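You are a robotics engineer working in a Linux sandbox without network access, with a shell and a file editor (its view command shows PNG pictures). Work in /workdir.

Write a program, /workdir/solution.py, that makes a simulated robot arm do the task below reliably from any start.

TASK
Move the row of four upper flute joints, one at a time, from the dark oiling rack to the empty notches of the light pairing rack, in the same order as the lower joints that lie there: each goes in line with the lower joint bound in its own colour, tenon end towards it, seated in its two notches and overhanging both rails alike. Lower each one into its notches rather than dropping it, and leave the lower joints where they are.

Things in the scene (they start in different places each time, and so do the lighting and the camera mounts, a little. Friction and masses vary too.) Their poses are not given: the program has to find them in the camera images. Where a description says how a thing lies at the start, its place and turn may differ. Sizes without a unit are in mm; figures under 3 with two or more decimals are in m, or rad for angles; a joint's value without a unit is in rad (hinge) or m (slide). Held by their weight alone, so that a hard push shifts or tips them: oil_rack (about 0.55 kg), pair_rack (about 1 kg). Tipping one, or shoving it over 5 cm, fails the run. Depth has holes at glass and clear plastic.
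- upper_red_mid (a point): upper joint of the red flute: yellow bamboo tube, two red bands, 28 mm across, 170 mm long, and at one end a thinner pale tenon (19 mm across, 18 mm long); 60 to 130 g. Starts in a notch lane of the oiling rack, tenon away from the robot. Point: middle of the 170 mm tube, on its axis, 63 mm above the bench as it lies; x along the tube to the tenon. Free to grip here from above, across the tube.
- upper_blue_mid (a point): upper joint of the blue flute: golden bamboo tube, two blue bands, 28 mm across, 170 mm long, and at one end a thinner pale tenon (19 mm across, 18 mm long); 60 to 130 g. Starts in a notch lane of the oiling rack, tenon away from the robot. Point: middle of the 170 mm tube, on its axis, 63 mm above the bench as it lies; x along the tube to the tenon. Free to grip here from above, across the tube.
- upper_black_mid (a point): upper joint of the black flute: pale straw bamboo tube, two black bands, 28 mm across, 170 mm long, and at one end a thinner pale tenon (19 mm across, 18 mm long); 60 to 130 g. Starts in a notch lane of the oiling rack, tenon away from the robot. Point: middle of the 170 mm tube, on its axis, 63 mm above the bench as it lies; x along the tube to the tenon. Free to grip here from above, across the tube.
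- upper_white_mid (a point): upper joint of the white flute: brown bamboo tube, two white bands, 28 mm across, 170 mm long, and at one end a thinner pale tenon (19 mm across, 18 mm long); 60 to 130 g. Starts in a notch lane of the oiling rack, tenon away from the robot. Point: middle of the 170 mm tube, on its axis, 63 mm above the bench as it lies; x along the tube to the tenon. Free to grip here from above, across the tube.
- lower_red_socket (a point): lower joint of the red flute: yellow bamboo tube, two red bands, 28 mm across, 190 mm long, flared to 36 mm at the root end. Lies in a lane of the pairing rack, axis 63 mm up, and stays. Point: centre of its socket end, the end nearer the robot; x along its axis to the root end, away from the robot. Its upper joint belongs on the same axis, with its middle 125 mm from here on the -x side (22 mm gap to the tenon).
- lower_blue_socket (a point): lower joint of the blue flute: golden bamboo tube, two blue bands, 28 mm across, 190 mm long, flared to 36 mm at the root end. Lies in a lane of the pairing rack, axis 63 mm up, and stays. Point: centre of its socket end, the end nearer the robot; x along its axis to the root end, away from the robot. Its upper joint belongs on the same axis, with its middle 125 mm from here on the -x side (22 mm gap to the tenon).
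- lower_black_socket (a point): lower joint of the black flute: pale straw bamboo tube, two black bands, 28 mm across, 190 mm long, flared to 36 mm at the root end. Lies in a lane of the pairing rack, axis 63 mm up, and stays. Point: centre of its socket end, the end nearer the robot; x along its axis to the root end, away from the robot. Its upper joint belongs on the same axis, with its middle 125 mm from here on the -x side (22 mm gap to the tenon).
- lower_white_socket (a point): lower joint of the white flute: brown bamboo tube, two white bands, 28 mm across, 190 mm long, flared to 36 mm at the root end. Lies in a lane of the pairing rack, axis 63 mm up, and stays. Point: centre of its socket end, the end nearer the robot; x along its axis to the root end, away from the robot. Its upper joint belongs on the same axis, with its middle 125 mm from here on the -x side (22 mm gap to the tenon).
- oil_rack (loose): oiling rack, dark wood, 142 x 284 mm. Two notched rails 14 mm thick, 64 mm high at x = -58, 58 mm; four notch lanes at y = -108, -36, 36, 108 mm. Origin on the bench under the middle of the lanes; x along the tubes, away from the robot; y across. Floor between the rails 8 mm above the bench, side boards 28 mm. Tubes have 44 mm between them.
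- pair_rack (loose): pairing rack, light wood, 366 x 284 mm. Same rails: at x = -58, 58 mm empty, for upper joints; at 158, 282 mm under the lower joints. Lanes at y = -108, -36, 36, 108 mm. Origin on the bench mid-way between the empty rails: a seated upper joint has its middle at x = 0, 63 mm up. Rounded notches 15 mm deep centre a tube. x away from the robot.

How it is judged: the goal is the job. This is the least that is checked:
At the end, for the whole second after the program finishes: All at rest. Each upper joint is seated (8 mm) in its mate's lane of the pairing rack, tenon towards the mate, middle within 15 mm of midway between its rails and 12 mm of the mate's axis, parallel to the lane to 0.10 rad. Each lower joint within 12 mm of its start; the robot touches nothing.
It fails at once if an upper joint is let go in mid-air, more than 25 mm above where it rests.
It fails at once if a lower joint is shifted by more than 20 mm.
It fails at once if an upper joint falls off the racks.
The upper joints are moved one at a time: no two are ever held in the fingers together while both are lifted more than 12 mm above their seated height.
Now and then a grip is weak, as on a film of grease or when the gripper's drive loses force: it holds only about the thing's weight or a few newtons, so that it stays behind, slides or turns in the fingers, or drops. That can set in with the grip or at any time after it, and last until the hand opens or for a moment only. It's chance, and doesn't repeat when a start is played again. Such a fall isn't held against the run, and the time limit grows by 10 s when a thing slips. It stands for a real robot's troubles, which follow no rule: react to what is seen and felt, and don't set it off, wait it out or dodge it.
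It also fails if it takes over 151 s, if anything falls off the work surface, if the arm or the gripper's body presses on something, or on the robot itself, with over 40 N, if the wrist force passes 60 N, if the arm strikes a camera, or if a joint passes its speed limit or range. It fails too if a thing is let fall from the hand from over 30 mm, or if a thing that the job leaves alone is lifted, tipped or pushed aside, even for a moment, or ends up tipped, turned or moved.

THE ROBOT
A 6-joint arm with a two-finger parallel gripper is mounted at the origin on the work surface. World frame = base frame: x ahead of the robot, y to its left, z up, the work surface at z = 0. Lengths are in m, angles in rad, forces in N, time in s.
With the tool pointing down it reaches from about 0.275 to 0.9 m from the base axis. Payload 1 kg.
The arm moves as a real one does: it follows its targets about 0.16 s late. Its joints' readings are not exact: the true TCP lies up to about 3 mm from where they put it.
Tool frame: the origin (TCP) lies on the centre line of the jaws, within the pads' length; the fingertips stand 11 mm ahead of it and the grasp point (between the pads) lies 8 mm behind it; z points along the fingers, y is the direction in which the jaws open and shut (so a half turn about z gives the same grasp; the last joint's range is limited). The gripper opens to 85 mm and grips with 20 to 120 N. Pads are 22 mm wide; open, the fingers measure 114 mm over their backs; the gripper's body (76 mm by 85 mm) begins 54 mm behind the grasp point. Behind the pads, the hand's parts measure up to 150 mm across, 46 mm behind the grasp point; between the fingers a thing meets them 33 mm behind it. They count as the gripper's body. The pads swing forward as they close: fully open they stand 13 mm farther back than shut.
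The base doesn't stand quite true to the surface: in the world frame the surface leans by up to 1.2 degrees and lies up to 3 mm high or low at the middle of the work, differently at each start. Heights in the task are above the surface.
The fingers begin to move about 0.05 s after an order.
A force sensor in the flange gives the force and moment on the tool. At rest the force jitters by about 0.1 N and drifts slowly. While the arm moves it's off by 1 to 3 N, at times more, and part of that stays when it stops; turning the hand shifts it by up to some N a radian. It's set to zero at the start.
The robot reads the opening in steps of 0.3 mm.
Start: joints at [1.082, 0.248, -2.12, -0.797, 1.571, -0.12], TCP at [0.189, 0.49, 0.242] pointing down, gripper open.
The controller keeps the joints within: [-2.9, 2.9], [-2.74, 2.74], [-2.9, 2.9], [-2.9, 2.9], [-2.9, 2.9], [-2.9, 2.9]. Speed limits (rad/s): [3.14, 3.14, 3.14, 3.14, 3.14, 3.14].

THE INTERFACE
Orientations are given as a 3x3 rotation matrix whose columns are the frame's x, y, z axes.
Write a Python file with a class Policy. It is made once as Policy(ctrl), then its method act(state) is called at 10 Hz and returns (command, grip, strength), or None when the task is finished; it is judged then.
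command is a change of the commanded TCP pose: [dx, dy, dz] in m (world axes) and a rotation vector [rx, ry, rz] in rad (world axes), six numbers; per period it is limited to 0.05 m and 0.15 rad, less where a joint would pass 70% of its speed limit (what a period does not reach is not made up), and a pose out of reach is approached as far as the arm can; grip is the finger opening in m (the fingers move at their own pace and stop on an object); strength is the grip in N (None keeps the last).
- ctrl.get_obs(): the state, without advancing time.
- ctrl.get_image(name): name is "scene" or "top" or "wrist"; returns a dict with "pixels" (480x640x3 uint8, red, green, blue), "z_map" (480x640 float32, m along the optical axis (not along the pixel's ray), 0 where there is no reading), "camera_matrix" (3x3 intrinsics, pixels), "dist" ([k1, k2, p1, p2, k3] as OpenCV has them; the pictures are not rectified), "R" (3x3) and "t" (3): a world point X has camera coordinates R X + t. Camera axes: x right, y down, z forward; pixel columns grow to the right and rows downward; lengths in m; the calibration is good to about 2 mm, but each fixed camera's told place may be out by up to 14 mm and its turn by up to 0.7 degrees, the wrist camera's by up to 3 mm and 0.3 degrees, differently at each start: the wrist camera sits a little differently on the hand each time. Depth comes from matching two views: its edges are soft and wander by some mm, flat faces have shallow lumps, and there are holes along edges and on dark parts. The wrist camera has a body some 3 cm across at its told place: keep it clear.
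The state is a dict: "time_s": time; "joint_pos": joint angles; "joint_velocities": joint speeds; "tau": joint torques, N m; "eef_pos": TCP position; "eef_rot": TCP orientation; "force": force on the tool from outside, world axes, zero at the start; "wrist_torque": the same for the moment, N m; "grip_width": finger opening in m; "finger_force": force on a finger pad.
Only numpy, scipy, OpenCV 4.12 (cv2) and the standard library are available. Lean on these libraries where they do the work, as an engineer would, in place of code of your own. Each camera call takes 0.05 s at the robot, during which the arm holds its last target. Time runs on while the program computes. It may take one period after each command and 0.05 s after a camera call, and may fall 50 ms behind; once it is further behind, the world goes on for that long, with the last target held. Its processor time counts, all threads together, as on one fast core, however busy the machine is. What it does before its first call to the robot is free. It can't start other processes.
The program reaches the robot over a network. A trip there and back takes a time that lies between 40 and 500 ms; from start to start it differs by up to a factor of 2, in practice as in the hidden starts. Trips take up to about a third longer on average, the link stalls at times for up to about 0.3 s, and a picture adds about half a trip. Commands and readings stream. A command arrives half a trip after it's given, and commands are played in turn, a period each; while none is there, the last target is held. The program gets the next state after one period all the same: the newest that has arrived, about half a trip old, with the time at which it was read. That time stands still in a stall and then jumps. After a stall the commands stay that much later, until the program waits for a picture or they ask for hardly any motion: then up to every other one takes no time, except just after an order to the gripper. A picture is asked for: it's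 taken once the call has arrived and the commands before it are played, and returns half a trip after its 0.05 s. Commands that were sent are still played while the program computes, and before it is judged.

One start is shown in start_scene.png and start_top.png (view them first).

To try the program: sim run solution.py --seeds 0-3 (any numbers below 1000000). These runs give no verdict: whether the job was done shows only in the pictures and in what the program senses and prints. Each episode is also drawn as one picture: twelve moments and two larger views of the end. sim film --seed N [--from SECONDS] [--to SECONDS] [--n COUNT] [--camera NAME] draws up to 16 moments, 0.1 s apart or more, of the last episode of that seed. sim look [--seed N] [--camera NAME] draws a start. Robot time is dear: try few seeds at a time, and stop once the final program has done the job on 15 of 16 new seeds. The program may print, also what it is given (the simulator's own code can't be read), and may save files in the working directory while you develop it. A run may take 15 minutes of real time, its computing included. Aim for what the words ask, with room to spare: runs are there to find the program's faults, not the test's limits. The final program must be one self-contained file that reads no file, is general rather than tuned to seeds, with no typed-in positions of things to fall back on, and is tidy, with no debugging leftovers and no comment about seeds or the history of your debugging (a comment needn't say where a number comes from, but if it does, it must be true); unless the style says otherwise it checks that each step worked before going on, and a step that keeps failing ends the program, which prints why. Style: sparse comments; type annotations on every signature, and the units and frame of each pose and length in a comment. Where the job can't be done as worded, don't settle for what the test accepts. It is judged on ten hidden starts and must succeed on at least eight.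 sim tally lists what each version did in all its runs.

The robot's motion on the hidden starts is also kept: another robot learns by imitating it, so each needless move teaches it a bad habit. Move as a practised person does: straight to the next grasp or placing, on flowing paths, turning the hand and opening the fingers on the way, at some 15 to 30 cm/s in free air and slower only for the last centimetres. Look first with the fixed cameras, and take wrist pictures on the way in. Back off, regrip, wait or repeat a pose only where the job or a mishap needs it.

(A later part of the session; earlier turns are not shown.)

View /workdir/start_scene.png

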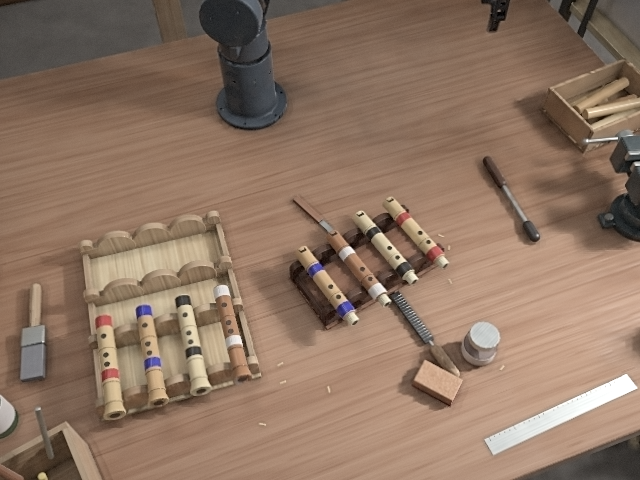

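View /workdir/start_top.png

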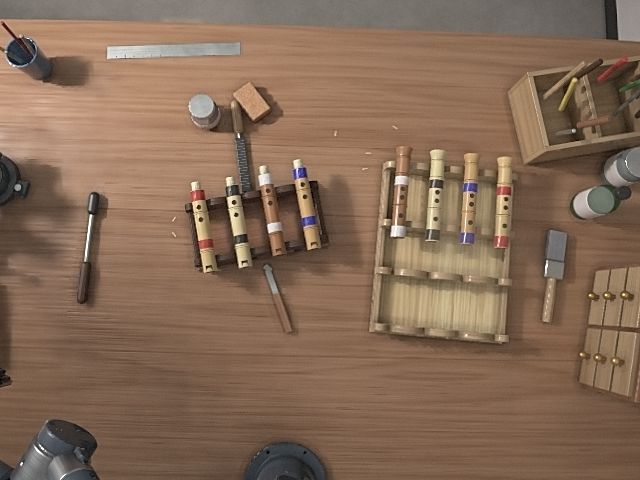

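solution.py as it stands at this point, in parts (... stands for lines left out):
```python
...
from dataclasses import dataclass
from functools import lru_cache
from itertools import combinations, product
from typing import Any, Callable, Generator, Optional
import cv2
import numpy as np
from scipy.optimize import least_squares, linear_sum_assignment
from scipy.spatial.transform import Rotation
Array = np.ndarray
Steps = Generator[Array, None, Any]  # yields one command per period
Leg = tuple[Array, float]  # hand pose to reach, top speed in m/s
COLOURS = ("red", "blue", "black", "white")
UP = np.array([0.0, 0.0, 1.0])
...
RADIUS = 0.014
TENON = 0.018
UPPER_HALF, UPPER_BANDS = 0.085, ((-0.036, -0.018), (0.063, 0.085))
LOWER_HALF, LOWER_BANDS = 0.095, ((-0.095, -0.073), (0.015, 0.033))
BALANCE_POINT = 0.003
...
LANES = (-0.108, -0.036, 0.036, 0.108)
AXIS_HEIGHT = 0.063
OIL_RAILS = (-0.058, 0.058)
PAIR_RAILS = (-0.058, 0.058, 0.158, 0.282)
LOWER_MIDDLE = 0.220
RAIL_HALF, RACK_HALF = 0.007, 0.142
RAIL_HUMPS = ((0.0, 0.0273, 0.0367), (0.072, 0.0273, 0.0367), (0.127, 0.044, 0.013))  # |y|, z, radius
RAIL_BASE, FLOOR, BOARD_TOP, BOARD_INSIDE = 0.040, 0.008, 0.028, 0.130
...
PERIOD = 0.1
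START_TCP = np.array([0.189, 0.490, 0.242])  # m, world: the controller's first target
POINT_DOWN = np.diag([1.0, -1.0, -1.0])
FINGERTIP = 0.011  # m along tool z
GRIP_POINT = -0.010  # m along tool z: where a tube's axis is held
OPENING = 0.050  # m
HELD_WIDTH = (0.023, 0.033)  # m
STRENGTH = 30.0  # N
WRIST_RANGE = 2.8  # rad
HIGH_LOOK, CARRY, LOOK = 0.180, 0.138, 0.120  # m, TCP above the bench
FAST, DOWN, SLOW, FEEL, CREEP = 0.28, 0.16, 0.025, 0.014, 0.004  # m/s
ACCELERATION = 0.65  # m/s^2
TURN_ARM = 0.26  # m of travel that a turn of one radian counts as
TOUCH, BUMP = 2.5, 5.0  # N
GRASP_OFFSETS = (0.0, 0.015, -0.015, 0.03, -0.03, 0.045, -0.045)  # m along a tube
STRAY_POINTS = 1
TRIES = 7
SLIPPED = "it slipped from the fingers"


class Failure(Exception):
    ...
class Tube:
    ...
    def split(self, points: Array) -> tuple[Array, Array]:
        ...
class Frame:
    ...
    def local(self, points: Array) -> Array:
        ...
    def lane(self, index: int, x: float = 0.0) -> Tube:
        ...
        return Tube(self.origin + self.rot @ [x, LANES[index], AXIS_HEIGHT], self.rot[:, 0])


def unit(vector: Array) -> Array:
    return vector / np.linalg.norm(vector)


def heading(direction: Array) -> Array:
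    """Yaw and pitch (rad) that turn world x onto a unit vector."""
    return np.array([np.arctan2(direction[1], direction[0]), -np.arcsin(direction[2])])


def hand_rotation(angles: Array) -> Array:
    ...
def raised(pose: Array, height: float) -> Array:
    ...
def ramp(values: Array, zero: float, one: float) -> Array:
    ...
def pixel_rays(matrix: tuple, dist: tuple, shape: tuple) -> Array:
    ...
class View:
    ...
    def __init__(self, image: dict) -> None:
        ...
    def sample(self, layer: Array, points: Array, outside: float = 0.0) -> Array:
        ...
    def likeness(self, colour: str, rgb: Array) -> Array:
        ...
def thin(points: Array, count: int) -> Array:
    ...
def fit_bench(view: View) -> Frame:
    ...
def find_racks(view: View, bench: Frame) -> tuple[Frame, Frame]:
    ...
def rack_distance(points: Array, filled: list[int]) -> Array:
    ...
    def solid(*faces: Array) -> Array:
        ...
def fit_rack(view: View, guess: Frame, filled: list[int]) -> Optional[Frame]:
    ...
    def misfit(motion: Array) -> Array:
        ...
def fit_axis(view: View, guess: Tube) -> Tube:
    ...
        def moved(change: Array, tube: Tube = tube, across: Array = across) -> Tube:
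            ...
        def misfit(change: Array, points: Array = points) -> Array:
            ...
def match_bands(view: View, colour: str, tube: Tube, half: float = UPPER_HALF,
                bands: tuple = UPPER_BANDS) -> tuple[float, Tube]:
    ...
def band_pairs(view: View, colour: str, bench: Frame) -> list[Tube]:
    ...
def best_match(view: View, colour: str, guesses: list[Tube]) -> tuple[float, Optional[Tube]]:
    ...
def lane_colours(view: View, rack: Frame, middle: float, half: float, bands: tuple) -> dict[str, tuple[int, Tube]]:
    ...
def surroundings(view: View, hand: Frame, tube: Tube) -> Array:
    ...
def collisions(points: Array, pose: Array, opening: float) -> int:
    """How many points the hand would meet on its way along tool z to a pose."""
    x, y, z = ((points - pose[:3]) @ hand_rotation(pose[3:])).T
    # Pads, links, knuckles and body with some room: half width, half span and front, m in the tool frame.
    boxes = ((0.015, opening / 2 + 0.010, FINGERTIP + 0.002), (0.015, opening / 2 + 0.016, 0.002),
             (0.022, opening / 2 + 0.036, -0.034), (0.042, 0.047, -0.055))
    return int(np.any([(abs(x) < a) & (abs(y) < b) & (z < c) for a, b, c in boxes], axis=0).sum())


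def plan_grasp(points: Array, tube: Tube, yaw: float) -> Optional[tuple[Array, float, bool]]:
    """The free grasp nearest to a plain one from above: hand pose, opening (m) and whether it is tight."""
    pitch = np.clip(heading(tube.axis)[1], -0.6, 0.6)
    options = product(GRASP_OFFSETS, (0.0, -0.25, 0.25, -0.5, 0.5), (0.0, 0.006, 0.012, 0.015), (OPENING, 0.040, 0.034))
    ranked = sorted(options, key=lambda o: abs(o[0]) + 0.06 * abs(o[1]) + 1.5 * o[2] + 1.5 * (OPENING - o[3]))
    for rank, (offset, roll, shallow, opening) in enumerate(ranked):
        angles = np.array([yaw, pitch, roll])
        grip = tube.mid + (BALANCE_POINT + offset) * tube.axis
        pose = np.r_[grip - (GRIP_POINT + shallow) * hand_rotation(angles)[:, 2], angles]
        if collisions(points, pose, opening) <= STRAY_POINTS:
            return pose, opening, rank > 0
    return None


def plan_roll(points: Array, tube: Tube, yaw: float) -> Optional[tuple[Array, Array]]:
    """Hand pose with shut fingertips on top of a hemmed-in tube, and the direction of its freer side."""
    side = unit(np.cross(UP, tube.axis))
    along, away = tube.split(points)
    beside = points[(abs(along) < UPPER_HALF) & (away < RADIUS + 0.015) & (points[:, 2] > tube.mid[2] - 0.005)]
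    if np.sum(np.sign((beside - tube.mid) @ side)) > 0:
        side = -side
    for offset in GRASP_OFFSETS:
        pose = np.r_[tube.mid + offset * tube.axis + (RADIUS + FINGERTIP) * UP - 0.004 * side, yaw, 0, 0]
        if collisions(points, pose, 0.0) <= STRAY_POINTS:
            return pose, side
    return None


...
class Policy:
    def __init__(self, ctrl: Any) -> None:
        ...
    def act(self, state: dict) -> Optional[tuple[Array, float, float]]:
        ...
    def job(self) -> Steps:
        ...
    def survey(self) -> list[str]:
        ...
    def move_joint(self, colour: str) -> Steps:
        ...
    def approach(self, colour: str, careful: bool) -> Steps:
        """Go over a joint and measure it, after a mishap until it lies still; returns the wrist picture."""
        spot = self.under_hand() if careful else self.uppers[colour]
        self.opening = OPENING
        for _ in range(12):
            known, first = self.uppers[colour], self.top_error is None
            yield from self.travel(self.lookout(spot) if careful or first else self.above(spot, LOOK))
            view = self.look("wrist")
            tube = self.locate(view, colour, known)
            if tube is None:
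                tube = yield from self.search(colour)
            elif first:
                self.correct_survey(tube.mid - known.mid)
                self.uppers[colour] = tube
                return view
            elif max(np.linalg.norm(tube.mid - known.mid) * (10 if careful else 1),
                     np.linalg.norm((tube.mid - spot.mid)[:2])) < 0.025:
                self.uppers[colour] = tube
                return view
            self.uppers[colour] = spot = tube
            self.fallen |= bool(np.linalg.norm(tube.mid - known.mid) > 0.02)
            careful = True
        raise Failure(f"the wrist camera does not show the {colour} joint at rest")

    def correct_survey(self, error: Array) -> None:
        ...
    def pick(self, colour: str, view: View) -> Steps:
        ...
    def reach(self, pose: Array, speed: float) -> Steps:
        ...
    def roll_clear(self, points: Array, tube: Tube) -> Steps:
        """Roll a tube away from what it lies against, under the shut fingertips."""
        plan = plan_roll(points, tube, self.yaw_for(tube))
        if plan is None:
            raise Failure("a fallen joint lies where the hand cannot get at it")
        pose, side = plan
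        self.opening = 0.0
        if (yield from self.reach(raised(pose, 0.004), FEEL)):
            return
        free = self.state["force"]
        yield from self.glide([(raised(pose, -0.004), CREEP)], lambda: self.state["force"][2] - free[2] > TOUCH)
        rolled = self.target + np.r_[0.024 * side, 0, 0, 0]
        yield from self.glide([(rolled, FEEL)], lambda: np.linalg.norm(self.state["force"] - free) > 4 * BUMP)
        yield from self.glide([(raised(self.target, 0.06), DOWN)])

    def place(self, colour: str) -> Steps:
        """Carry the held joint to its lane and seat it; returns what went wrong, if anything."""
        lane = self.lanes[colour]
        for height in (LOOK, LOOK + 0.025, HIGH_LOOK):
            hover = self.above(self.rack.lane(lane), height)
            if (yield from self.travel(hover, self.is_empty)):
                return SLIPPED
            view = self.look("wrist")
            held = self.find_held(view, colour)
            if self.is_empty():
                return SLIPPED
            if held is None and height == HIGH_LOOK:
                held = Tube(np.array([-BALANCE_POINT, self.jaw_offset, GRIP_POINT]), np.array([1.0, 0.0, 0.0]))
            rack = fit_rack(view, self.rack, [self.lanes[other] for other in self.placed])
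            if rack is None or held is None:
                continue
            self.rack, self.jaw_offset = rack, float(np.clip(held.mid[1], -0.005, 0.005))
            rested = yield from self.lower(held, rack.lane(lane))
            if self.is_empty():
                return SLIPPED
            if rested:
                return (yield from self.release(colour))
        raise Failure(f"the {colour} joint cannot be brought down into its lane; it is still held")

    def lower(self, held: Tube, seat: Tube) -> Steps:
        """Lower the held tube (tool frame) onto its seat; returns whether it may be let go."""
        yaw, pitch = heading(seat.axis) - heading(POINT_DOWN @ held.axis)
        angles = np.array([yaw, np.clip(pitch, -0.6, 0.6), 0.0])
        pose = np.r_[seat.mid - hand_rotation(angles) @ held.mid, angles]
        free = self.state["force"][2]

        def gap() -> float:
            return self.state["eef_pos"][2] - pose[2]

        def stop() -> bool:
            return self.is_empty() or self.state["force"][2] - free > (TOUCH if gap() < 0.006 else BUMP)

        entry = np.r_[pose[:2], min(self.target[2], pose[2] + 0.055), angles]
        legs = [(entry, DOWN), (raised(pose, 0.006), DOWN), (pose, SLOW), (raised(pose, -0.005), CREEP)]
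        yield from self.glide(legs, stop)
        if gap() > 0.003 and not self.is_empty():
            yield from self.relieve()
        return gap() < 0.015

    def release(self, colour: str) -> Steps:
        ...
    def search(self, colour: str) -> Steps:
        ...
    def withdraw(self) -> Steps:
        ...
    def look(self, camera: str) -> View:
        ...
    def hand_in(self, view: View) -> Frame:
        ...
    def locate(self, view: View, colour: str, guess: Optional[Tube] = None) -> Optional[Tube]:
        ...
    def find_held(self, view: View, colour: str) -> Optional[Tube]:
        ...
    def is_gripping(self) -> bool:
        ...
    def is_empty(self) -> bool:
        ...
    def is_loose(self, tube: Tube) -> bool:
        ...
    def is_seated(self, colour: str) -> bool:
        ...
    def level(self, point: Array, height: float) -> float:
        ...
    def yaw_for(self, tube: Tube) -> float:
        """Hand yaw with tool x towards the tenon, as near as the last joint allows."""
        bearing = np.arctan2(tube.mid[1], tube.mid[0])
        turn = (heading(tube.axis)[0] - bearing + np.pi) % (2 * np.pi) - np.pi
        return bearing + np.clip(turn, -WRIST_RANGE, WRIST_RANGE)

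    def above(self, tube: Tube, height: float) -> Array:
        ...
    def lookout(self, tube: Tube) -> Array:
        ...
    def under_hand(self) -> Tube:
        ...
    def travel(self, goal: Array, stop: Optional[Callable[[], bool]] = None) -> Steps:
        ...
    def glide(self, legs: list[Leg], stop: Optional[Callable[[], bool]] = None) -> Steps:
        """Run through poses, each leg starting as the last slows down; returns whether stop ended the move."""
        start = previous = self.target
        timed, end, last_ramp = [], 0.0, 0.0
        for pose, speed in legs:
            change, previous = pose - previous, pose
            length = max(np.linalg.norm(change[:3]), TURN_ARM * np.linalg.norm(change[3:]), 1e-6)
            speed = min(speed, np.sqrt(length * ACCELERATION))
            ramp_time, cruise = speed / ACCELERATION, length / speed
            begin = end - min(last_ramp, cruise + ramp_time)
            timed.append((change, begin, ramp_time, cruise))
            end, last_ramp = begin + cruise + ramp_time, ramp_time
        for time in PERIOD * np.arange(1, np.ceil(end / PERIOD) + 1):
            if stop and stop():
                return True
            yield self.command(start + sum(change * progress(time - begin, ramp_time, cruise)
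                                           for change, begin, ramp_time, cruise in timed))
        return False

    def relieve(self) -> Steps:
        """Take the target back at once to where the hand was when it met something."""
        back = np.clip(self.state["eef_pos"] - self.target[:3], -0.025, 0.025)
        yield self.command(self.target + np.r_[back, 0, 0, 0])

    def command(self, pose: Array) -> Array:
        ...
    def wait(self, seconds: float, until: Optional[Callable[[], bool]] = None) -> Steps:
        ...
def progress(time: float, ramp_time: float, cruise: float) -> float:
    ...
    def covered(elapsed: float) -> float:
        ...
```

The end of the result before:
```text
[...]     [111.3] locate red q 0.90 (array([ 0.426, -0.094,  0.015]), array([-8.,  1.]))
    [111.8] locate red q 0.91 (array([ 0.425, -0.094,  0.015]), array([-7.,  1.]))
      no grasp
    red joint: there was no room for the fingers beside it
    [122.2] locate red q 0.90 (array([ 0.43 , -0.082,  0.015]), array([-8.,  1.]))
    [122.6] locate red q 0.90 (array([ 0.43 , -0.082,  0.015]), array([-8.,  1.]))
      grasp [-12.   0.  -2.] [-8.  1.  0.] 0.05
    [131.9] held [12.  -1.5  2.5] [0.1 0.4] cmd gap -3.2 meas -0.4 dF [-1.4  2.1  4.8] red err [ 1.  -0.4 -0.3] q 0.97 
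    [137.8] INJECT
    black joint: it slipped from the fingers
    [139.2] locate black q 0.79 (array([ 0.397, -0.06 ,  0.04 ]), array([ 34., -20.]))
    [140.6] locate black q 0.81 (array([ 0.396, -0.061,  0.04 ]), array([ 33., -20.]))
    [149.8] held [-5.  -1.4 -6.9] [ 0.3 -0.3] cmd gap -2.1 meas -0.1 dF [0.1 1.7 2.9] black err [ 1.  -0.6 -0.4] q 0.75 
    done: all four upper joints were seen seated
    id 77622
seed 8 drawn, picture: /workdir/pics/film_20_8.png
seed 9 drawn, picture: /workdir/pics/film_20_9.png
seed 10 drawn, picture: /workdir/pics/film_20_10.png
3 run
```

```bash
cd /workdir; cat > t4.py <<'E'
from solution import *
import pickle,glob
np.set_printoptions(precision=2,suppress=True,linewidth=220)
log,_=pickle.load(open('data/r89401.pkl','rb'))
for st,p,g in log:
    if abs(st['joint_velocities']).max()>1.1: print(round(st['time_s'],2),st['joint_velocities'],p)
def pic(k,t):
    for f in sorted(glob.glob(f'data/i{k}_*.pkl')):
        n,i,o=pickle.load(open(f,'rb'))
        if abs(o['time_s']-t)<.12:return i,o
cols=[]
for k,t,c in((88325,40.6,'white'),(88325,52.1,'white'),(77622,8.4,'blue'),(77622,30.3,'blue'),(77622,68.4,'white'),(77622,111.8,'red')):
    i,o=pic(k,t);v=View(i);b=Frame(np.zeros(3),np.eye(3));q,tb=best_match(v,c,band_pairs(v,c,b));hand=Frame(o['eef_pos'],o['eef_rot'])
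    P=surroundings(v,hand,tb);F=Frame(tb.mid,hand_rotation(np.r_[heading(tb.axis),0])@POINT_DOWN);L=F.local(P)*1e3
    im=np.full((400,640,3),255,np.uint8)
    for x,y,z in L:
        if abs(x)<45:cv2.circle(im,(int(320-y*4),int(320-z*4)),1,[int(a) for a in cv2.applyColorMap(np.uint8([[(x+45)/90*255]]),cv2.COLORMAP_TURBO)[0,0]],-1)
    cv2.circle(im,(320,320),56,(0,0,0),1)
    cols.append(np.vstack([i['pixels'][...,::-1],im]))
cv2.imwrite('pics/w.png',np.vstack([np.hstack(cols[:3]),np.hstack(cols[3:])]))
E
python3 t4.py
```

View /workdir/pics/w.png

```text
34.42 [-0.33  0.09  0.18  0.09  0.   -1.25] [ 0.52 -0.08  0.18  0.56  0.    0.  ]
34.52 [-0.33  0.1   0.2   0.1   0.01 -1.31] [ 0.52 -0.09  0.18  0.64  0.    0.  ]
34.62 [-0.34  0.12  0.23  0.12  0.   -1.36] [ 0.53 -0.1   0.18  0.68  0.    0.  ]
34.73 [-0.31  0.12  0.23  0.11 -0.   -1.24] [ 0.53 -0.1   0.18  0.69  0.    0.  ]
53.52 [-0.02  0.63 -0.33 -1.24  0.03  0.  ] [ 0.39 -0.03  0.12 -0.14 -0.15  0.  ]
53.62 [-0.02  1.01 -0.41 -1.77  0.05 -0.02] [ 0.39 -0.03  0.11 -0.14 -0.2   0.  ]
53.72 [-0.02  1.27 -0.38 -2.04  0.05 -0.03] [ 0.39 -0.03  0.09 -0.14 -0.23  0.  ]
53.82 [-0.03  1.46 -0.3  -2.15  0.05 -0.03] [ 0.39 -0.03  0.08 -0.14 -0.25  0.  ]
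53.92 [-0.03  1.55 -0.19 -2.12  0.05 -0.02] [ 0.39 -0.03  0.08 -0.14 -0.26  0.  ]
54.02 [-0.03  1.33 -0.08 -1.65  0.04 -0.02] [ 0.39 -0.03  0.08 -0.14 -0.26  0.  ]
59.82 [-0.   -1.13 -0.25  0.89 -0.    0.  ] [ 0.41 -0.01  0.14 -0.12 -0.21  0.  ]
59.92 [ 0.06 -1.34 -0.17  1.2  -0.02  0.04] [ 0.4   0.01  0.14 -0.1  -0.16  0.  ]
60.02 [ 0.22 -1.32 -0.02  1.43 -0.06  0.15] [ 0.4   0.04  0.14 -0.08 -0.1   0.  ]
60.12 [ 0.44 -1.12  0.09  1.58 -0.08  0.29] [ 0.4   0.06  0.14 -0.06 -0.05  0.  ]
60.22 [ 0.61 -0.88  0.28  1.62 -0.07  0.4 ] [ 0.4   0.08  0.13 -0.05 -0.02  0.  ]
60.32 [ 0.66 -0.65  0.37  1.55 -0.05  0.43] [ 0.4   0.09  0.12 -0.04 -0.    0.  ]
60.42 [ 0.57 -0.36  0.36  1.14 -0.01  0.37] [ 0.4   0.09  0.12 -0.04  0.    0.  ]
```

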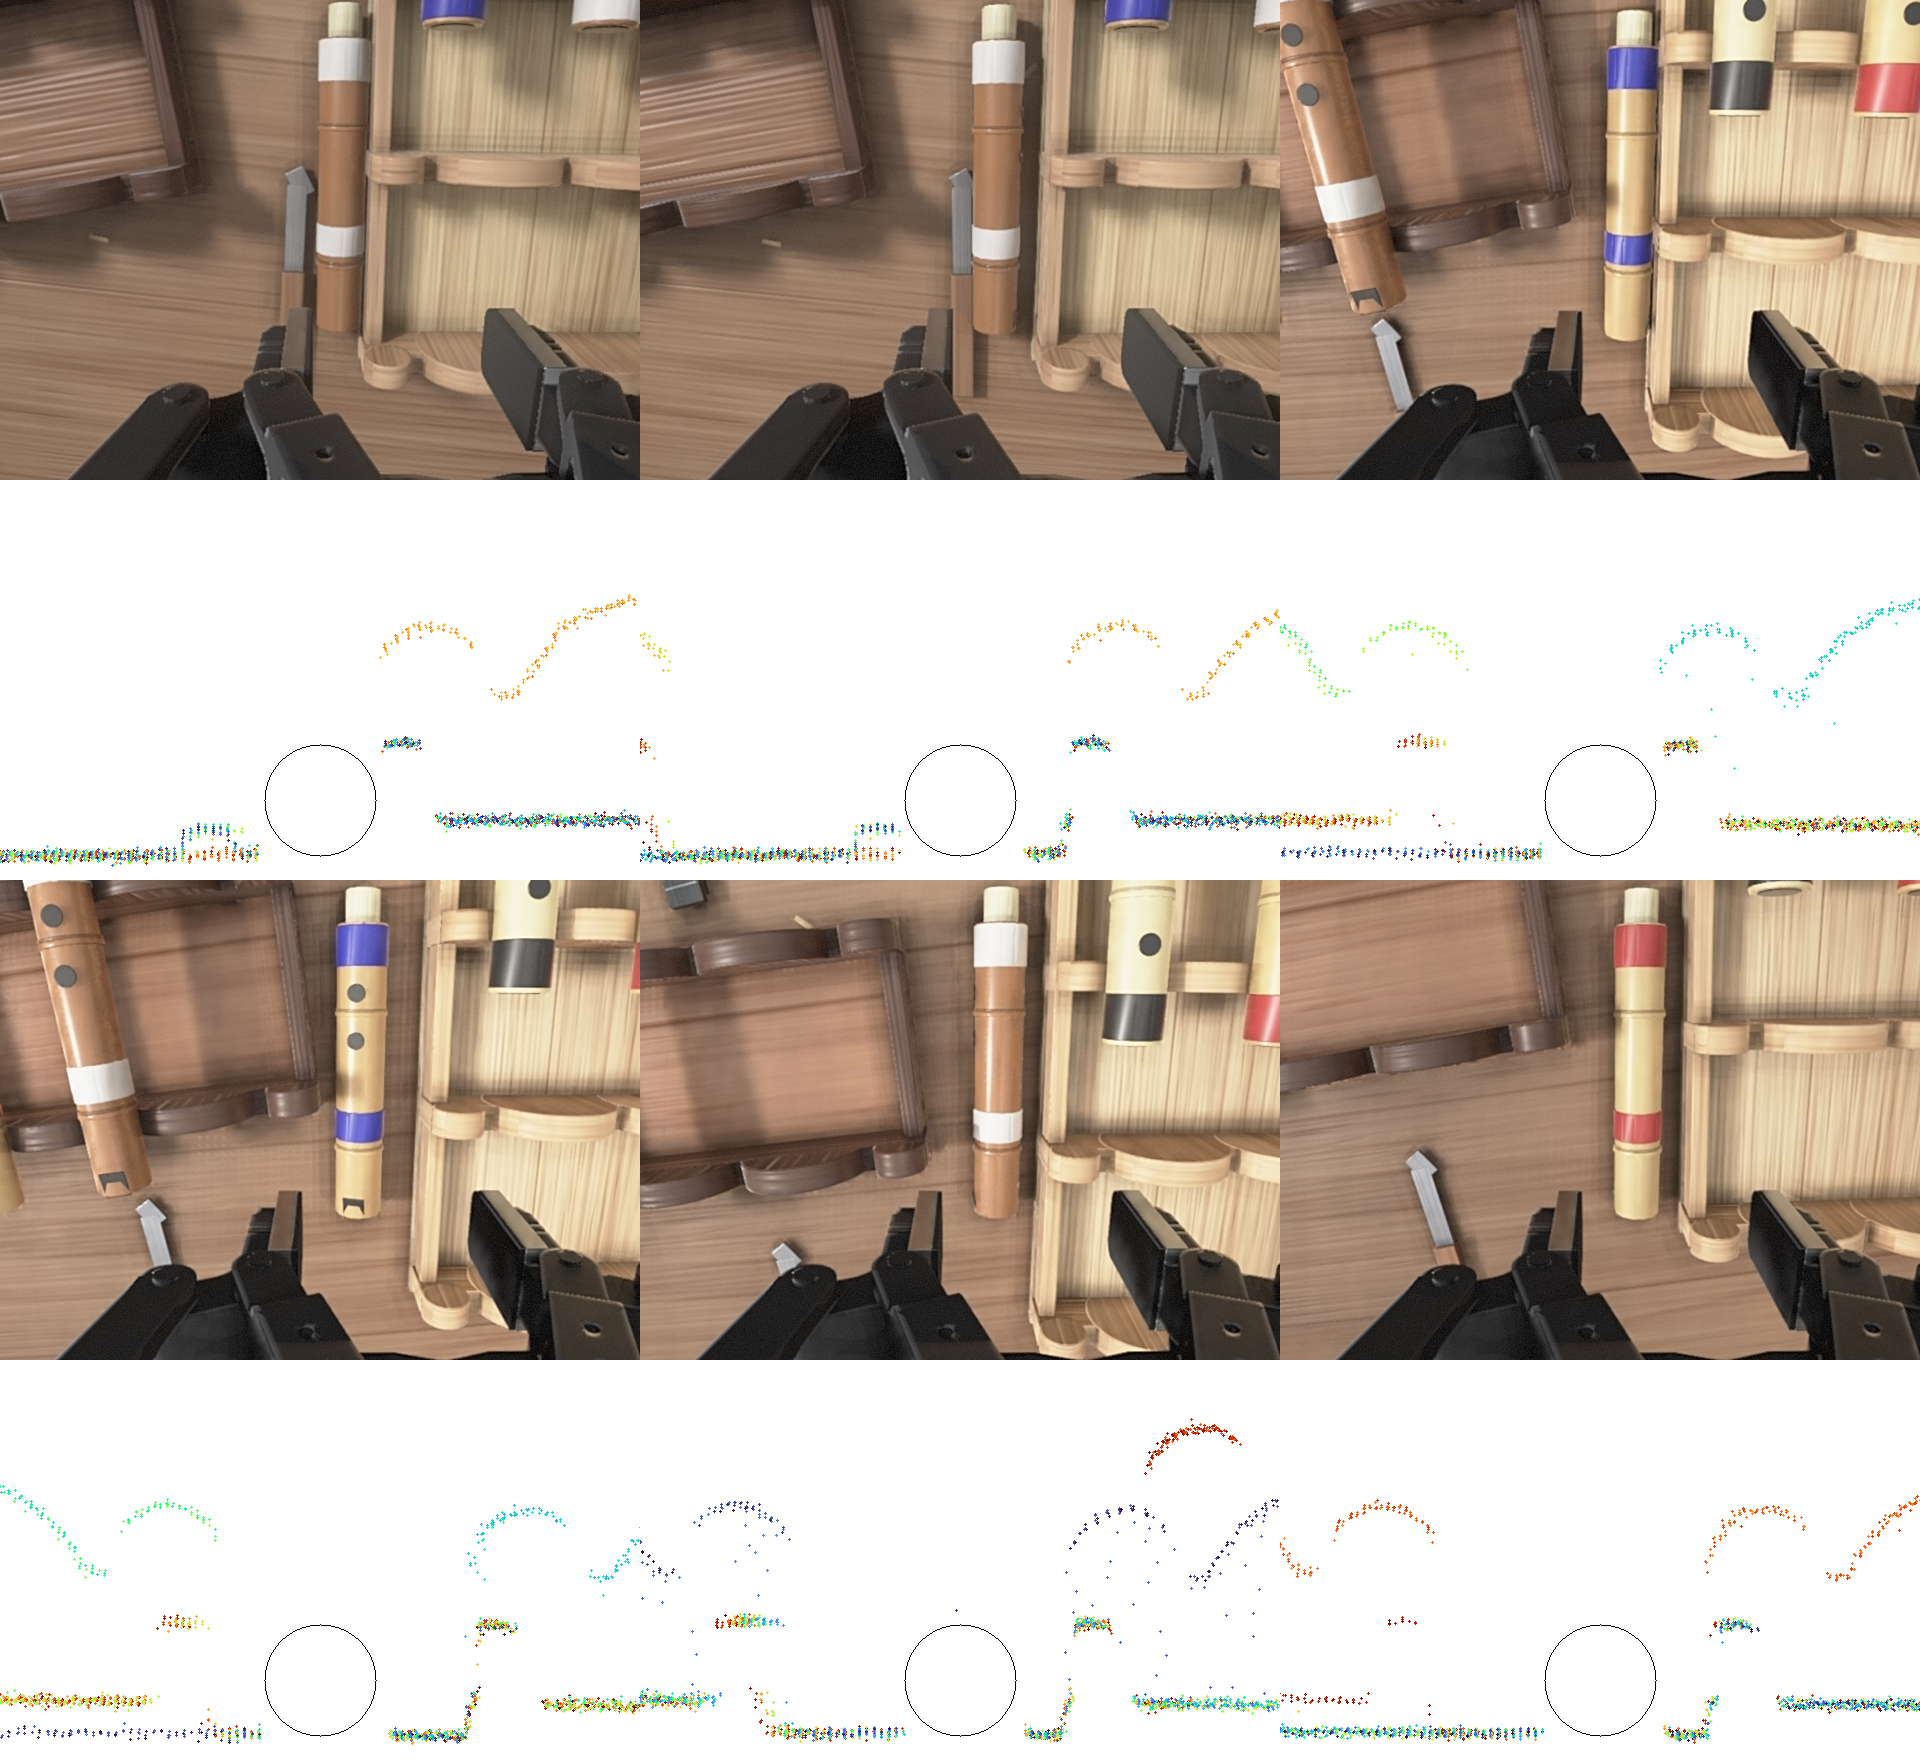

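```bash
cd /workdir; cat > t5.py <<'E'
import pickle,numpy as np
np.set_printoptions(precision=3,suppress=True,linewidth=220)
log,_=pickle.load(open('data/r89401.pkl','rb'))
Q=np.array([s['joint_pos'] for s,_,_ in log]);P=np.array([s['eef_pos'] for s,_,_ in log]);Z=np.array([s['eef_rot'][:,2] for s,_,_ in log])
r=P[:,0]*np.cos(Q[:,0])+P[:,1]*np.sin(Q[:,0]);lat=-P[:,0]*np.sin(Q[:,0])+P[:,1]*np.cos(Q[:,0]);print(lat.mean(),lat.std(),Q.min(0),Q.max(0))
a=Q[:,1];b=a-Q[:,2];c=b+Q[:,3]
A=np.c_[np.sin(a),np.cos(a),np.sin(b),np.cos(b),np.sin(c),np.cos(c)];k,res,*_=np.linalg.lstsq(A,r,rcond=None);print(k,np.std(A@k-r))
for (s,p,g),rr in zip(log,r):
    if 53<s['time_s']<54.6:print(s['joint_pos'],round(rr,3),p)
E
python3 t5.py
```

```text
0.06174988775583361 0.005706109269648701 [-0.509  0.104 -2.759 -2.539  1.495 -0.998] [ 1.082  1.215 -1.872 -0.791  1.601  0.549]
[0.414 0.    0.335 0.    0.186 0.216] 7.996165464409314e-06
[-0.243  0.161 -2.565 -1.155  1.571 -0.102] 0.388 [ 0.391 -0.032  0.17  -0.143 -0.032  0.   ]
[-0.244  0.161 -2.566 -1.159  1.571 -0.102] 0.387 [ 0.391 -0.032  0.154 -0.142 -0.072  0.   ]
[-0.244  0.17  -2.574 -1.189  1.572 -0.102] 0.389 [ 0.391 -0.033  0.138 -0.142 -0.113  0.   ]
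[-0.245  0.209 -2.597 -1.271  1.574 -0.102] 0.39 [ 0.391 -0.033  0.122 -0.142 -0.154  0.   ]
[-0.247  0.292 -2.635 -1.423  1.577 -0.104] 0.39 [ 0.392 -0.033  0.106 -0.141 -0.195  0.   ]
[-0.25   0.407 -2.676 -1.615  1.581 -0.106] 0.391 [ 0.392 -0.033  0.091 -0.141 -0.234  0.   ]
[-0.253  0.544 -2.71  -1.825  1.586 -0.109] 0.391 [ 0.392 -0.033  0.083 -0.141 -0.254  0.   ]
[-0.256  0.696 -2.735 -2.04   1.591 -0.111] 0.392 [ 0.392 -0.033  0.082 -0.141 -0.256  0.   ]
[-0.259  0.846 -2.748 -2.237  1.595 -0.113] 0.391 [ 0.392 -0.033  0.082 -0.141 -0.256  0.   ]
[-0.261  0.952 -2.752 -2.369  1.599 -0.115] 0.39 [ 0.392 -0.033  0.082 -0.141 -0.256  0.   ]
[-0.262  0.996 -2.753 -2.427  1.6   -0.116] 0.39 [ 0.392 -0.033  0.082 -0.141 -0.256  0.   ]
[-0.262  1.008 -2.755 -2.447  1.601 -0.116] 0.39 [ 0.392 -0.033  0.081 -0.141 -0.256  0.   ]
[-0.262  1.01  -2.757 -2.453  1.601 -0.117] 0.389 [ 0.393 -0.033  0.08  -0.141 -0.256  0.   ]
[-0.262  1.011 -2.759 -2.455  1.601 -0.117] 0.389 [ 0.393 -0.033  0.078 -0.141 -0.256  0.   ]
```

```bash
cd /workdir; python3 - <<'E'
s=open('solution.py').read()
def rep(a,b):
    global s
    assert s.count(a)==1,a
    s=s.replace(a,b)
rep('''    boxes = ((0.015, opening / 2 + 0.010, FINGERTIP + 0.002), (0.015, opening / 2 + 0.016, 0.002),
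             (0.022, opening / 2 + 0.036, -0.034), (0.042, 0.047, -0.055))''','''    boxes = ((0.014, opening / 2 + 0.009, FINGERTIP + 0.001), (0.014, opening / 2 + 0.0135, 0.002),
             (0.017, opening / 2 + 0.022, -0.036), (0.020, opening / 2 + 0.035, -0.042), (0.042, 0.047, -0.057))''')
rep("(OPENING, 0.040, 0.034))","(OPENING, 0.040, 0.033))")
rep("pitch = np.clip(heading(tube.axis)[1], -0.6, 0.6)","pitch = np.clip(heading(tube.axis)[1] / 2, -MAX_PITCH, MAX_PITCH)  # the rest is made up when placing")
rep("np.clip(pitch, -0.6, 0.6)","np.clip(pitch, -MAX_PITCH, MAX_PITCH)")
rep("WRIST_RANGE = 2.8  # rad","WRIST_RANGE, MAX_PITCH = 2.8, 0.3  # rad")
rep("GRASP_OFFSETS = (0.0, 0.015, -0.015, 0.03, -0.03, 0.045, -0.045)  # m along a tube","GRASP_OFFSETS = (0.0, -0.01, 0.01, -0.02, 0.02, -0.03, 0.03, -0.036)  # m along a tube, between the rails")
rep("TURN_ARM = 0.26  # m of travel that a turn of one radian counts as","TURN_ARM = np.array([0.26, 0.9, 0.9])  # m of travel that a radian of yaw, pitch and roll counts as")
rep("TURN_ARM * np.linalg.norm(change[3:])","np.linalg.norm(TURN_ARM * change[3:])")
rep('''    along, away = tube.split(points)
    beside = points[(abs(along) < UPPER_HALF) & (away < RADIUS + 0.015) & (points[:, 2] > tube.mid[2] - 0.005)]
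    if np.sum(np.sign((beside - tube.mid) @ side)) > 0:
        side = -side
''','''    beside = (points[(abs(tube.split(points)[0]) < 0.05) & (points[:, 2] > tube.mid[2])] - tube.mid) @ side
    if np.sum(np.sign(beside) * np.exp(-abs(beside) / 0.008)) > 0:
        side = -side
''')
rep("UP - 0.004 * side","UP - 0.005 * side")
rep("0.024 * side","0.03 * side")
rep('''            view = self.look("wrist")
            tube = self.locate(view, colour, known)
''','''            view = self.look("wrist")
            self.resync()
            tube = self.locate(view, colour, known)
''')
rep('''    def relieve(self)''','''    def resync(self) -> None:
        """If the free arm has come to rest off its target, the controller cut a command short."""
        resting = np.abs(self.state["joint_velocities"]).max() < 0.015
        if resting and np.linalg.norm(self.state["eef_pos"] - self.target[:3]) > 0.008:
            turn = Rotation.from_matrix(self.state["eef_rot"] @ POINT_DOWN).as_euler("ZYX") - self.target[3:]
            self.target = np.r_[self.state["eef_pos"], self.target[3:] + wrap(turn)]

    def relieve(self)''')
rep('''        turn = (heading(tube.axis)[0] - bearing + np.pi) % (2 * np.pi) - np.pi
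        return bearing + np.clip(turn, -WRIST_RANGE, WRIST_RANGE)''','''        return bearing + np.clip(wrap(heading(tube.axis)[0] - bearing), -WRIST_RANGE, WRIST_RANGE)''')
rep('''def heading(''','''def wrap(angle: Array) -> Array:
    return (angle + np.pi) % (2 * np.pi) - np.pi


def heading(''')
open('solution.py','w').write(s)
E
sed -i "s/_pk.dump((s.log,s.ctrl.pics)/_pk.dump((s.log,[])/" dbg.txt
cat > t6.py <<'E'
from solution import *
import pickle,glob,time
np.set_printoptions(precision=2,suppress=True,linewidth=220)
def pic(k,t,tol=.12):
    for f in sorted(glob.glob(f'data/i{k}_*.pkl')):
        n,i,o=pickle.load(open(f,'rb'))
        if abs(o['time_s']-t)<tol:return i,o
for k,t,c,tol in((88325,40.6,'white',.12),(88325,52.1,'white',.12),(77622,8.4,'blue',.12),(77622,19.4,'blue',.12),(77622,30.3,'blue',.12),(77622,68.4,'white',.12),(77622,111.8,'red',.12),(77622,92.5,'red',1.5)):
    i,o=pic(k,t,tol);v=View(i);b=Frame(np.zeros(3),np.eye(3));q,tb=best_match(v,c,band_pairs(v,c,b))
    hand=Frame(v.camera.origin-o['eef_rot']@[.0683,-.0218,-.132],o['eef_rot'])
    P=surroundings(v,hand,tb);t0=time.time();y=heading(tb.axis)[0];g=plan_grasp(P,tb,y);print(k,t,round(time.time()-t0,3),g and (((g[0][:3]-tb.mid)@hand_rotation(g[0][3:])*1e3),g[0][3:],g[1:]),plan_roll(P,tb,y)[1])
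L=(P-tb.mid)@hand_rotation(np.r_[y,0,0])*1e3;print(L[(abs(L[:,0]-3)<22)&(abs(L[:,1])<60)&(L[:,2]<23)])
cv2.imwrite('pics/w.png',np.hstack([i['pixels'][...,::-1],cv2.applyColorMap(np.clip(v.depth*800,0,255).astype(np.uint8),cv2.COLORMAP_TURBO)*v.solid[...,None]]))
E
python3 t6.py
```

View /workdir/pics/w.png

```text
88325 40.6 0.064 None [-0.09  1.    0.  ]
88325 52.1 0.056 (array([33.  , -0.05, -4.79]), array([ 0.1 ,  0.01, -0.25]), (0.033, True)) [-0.1  1.   0. ]
77622 8.4 0.061 None [ 0.09  1.   -0.  ]
77622 19.4 0.056 (array([-33.  ,   0.07,  -5.26]), array([-0.09,  0.01, -0.25]), (0.033, True)) [ 0.09  1.   -0.  ]
77622 30.3 0.031 (array([23.  , -0.  , -1.79]), array([-0.08,  0.01,  0.  ]), (0.033, True)) [-0.08 -1.    0.  ]
77622 68.4 0.03 (array([ 3.  , -0.01, -4.98]), array([-0.11,  0.01, -0.25]), (0.033, True)) [ 0.11  0.99 -0.  ]
77622 111.8 0.012 (array([ 3.  , -0.  , -1.98]), array([-0.13,  0.01,  0.  ]), (0.033, True)) [ 0.13  0.99 -0.  ]
77622 92.5 0.0 (array([ 3.  , -0.  , 10.02]), array([0.01, 0.01, 0.  ]), (0.05, False)) [ 0.01 -1.   -0.  ]
[[ 24.67 -59.05  -6.48]
 [ 24.26 -57.77  -3.29]
 [ 23.39 -59.3   -5.74]
 [ 22.41 -59.02  -6.64]
 [ 21.16 -59.2   -6.14]
 [ 20.56 -58.09  -2.32]
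 [ 20.16 -59.96  -7.35]
 [ 19.11 -59.82  -7.82]
 [ 18.48 -58.73  -4.05]
 [ 17.96 -59.83  -7.83]
 [ 16.77 -59.89  -7.7 ]
 [ 16.15 -58.72  -4.16]
 [ 15.43 -59.13  -6.54]
 [ 13.83 -58.67  -4.38]
 [ 12.81 -58.46  -5.08]
 [ 11.87 -59.21  -6.42]
 [ 10.9  -60.    -7.59]
 [  9.33 -58.38  -5.45]
 [  8.65 -59.89  -8.02]
 [  7.81 -58.79  -4.21]
 [  6.98 -59.42  -5.92]
 [  6.31 -58.82  -7.85]
 [  4.34 -58.63  -4.82]
 [  3.59 -59.21  -6.73]
 [  1.64 -58.94  -3.93]
 [  1.39 -59.01  -7.45]
 [  0.07 -59.13  -7.12]
 [ -1.31 -59.31  -6.61]
 [ -3.8  -59.38  -6.49]
 [ -5.2  -59.55  -6.02]
 [ -5.44 -59.71  -9.19]
 [ -7.54 -58.36  -2.25]
 [ -7.31 -59.24  -7.1 ]
 [ -8.04 -57.69  -4.45]
 [ -8.35 -59.07  -7.66]
 [ -9.03 -59.67  -9.49]
 [-12.24 -59.25  -7.28]
 [-14.69 -59.23  -7.47]
 [-15.72 -59.05  -8.08]
 [-16.56 -59.84  -9.37]
 [-17.16 -58.09  -7.4 ]]
```

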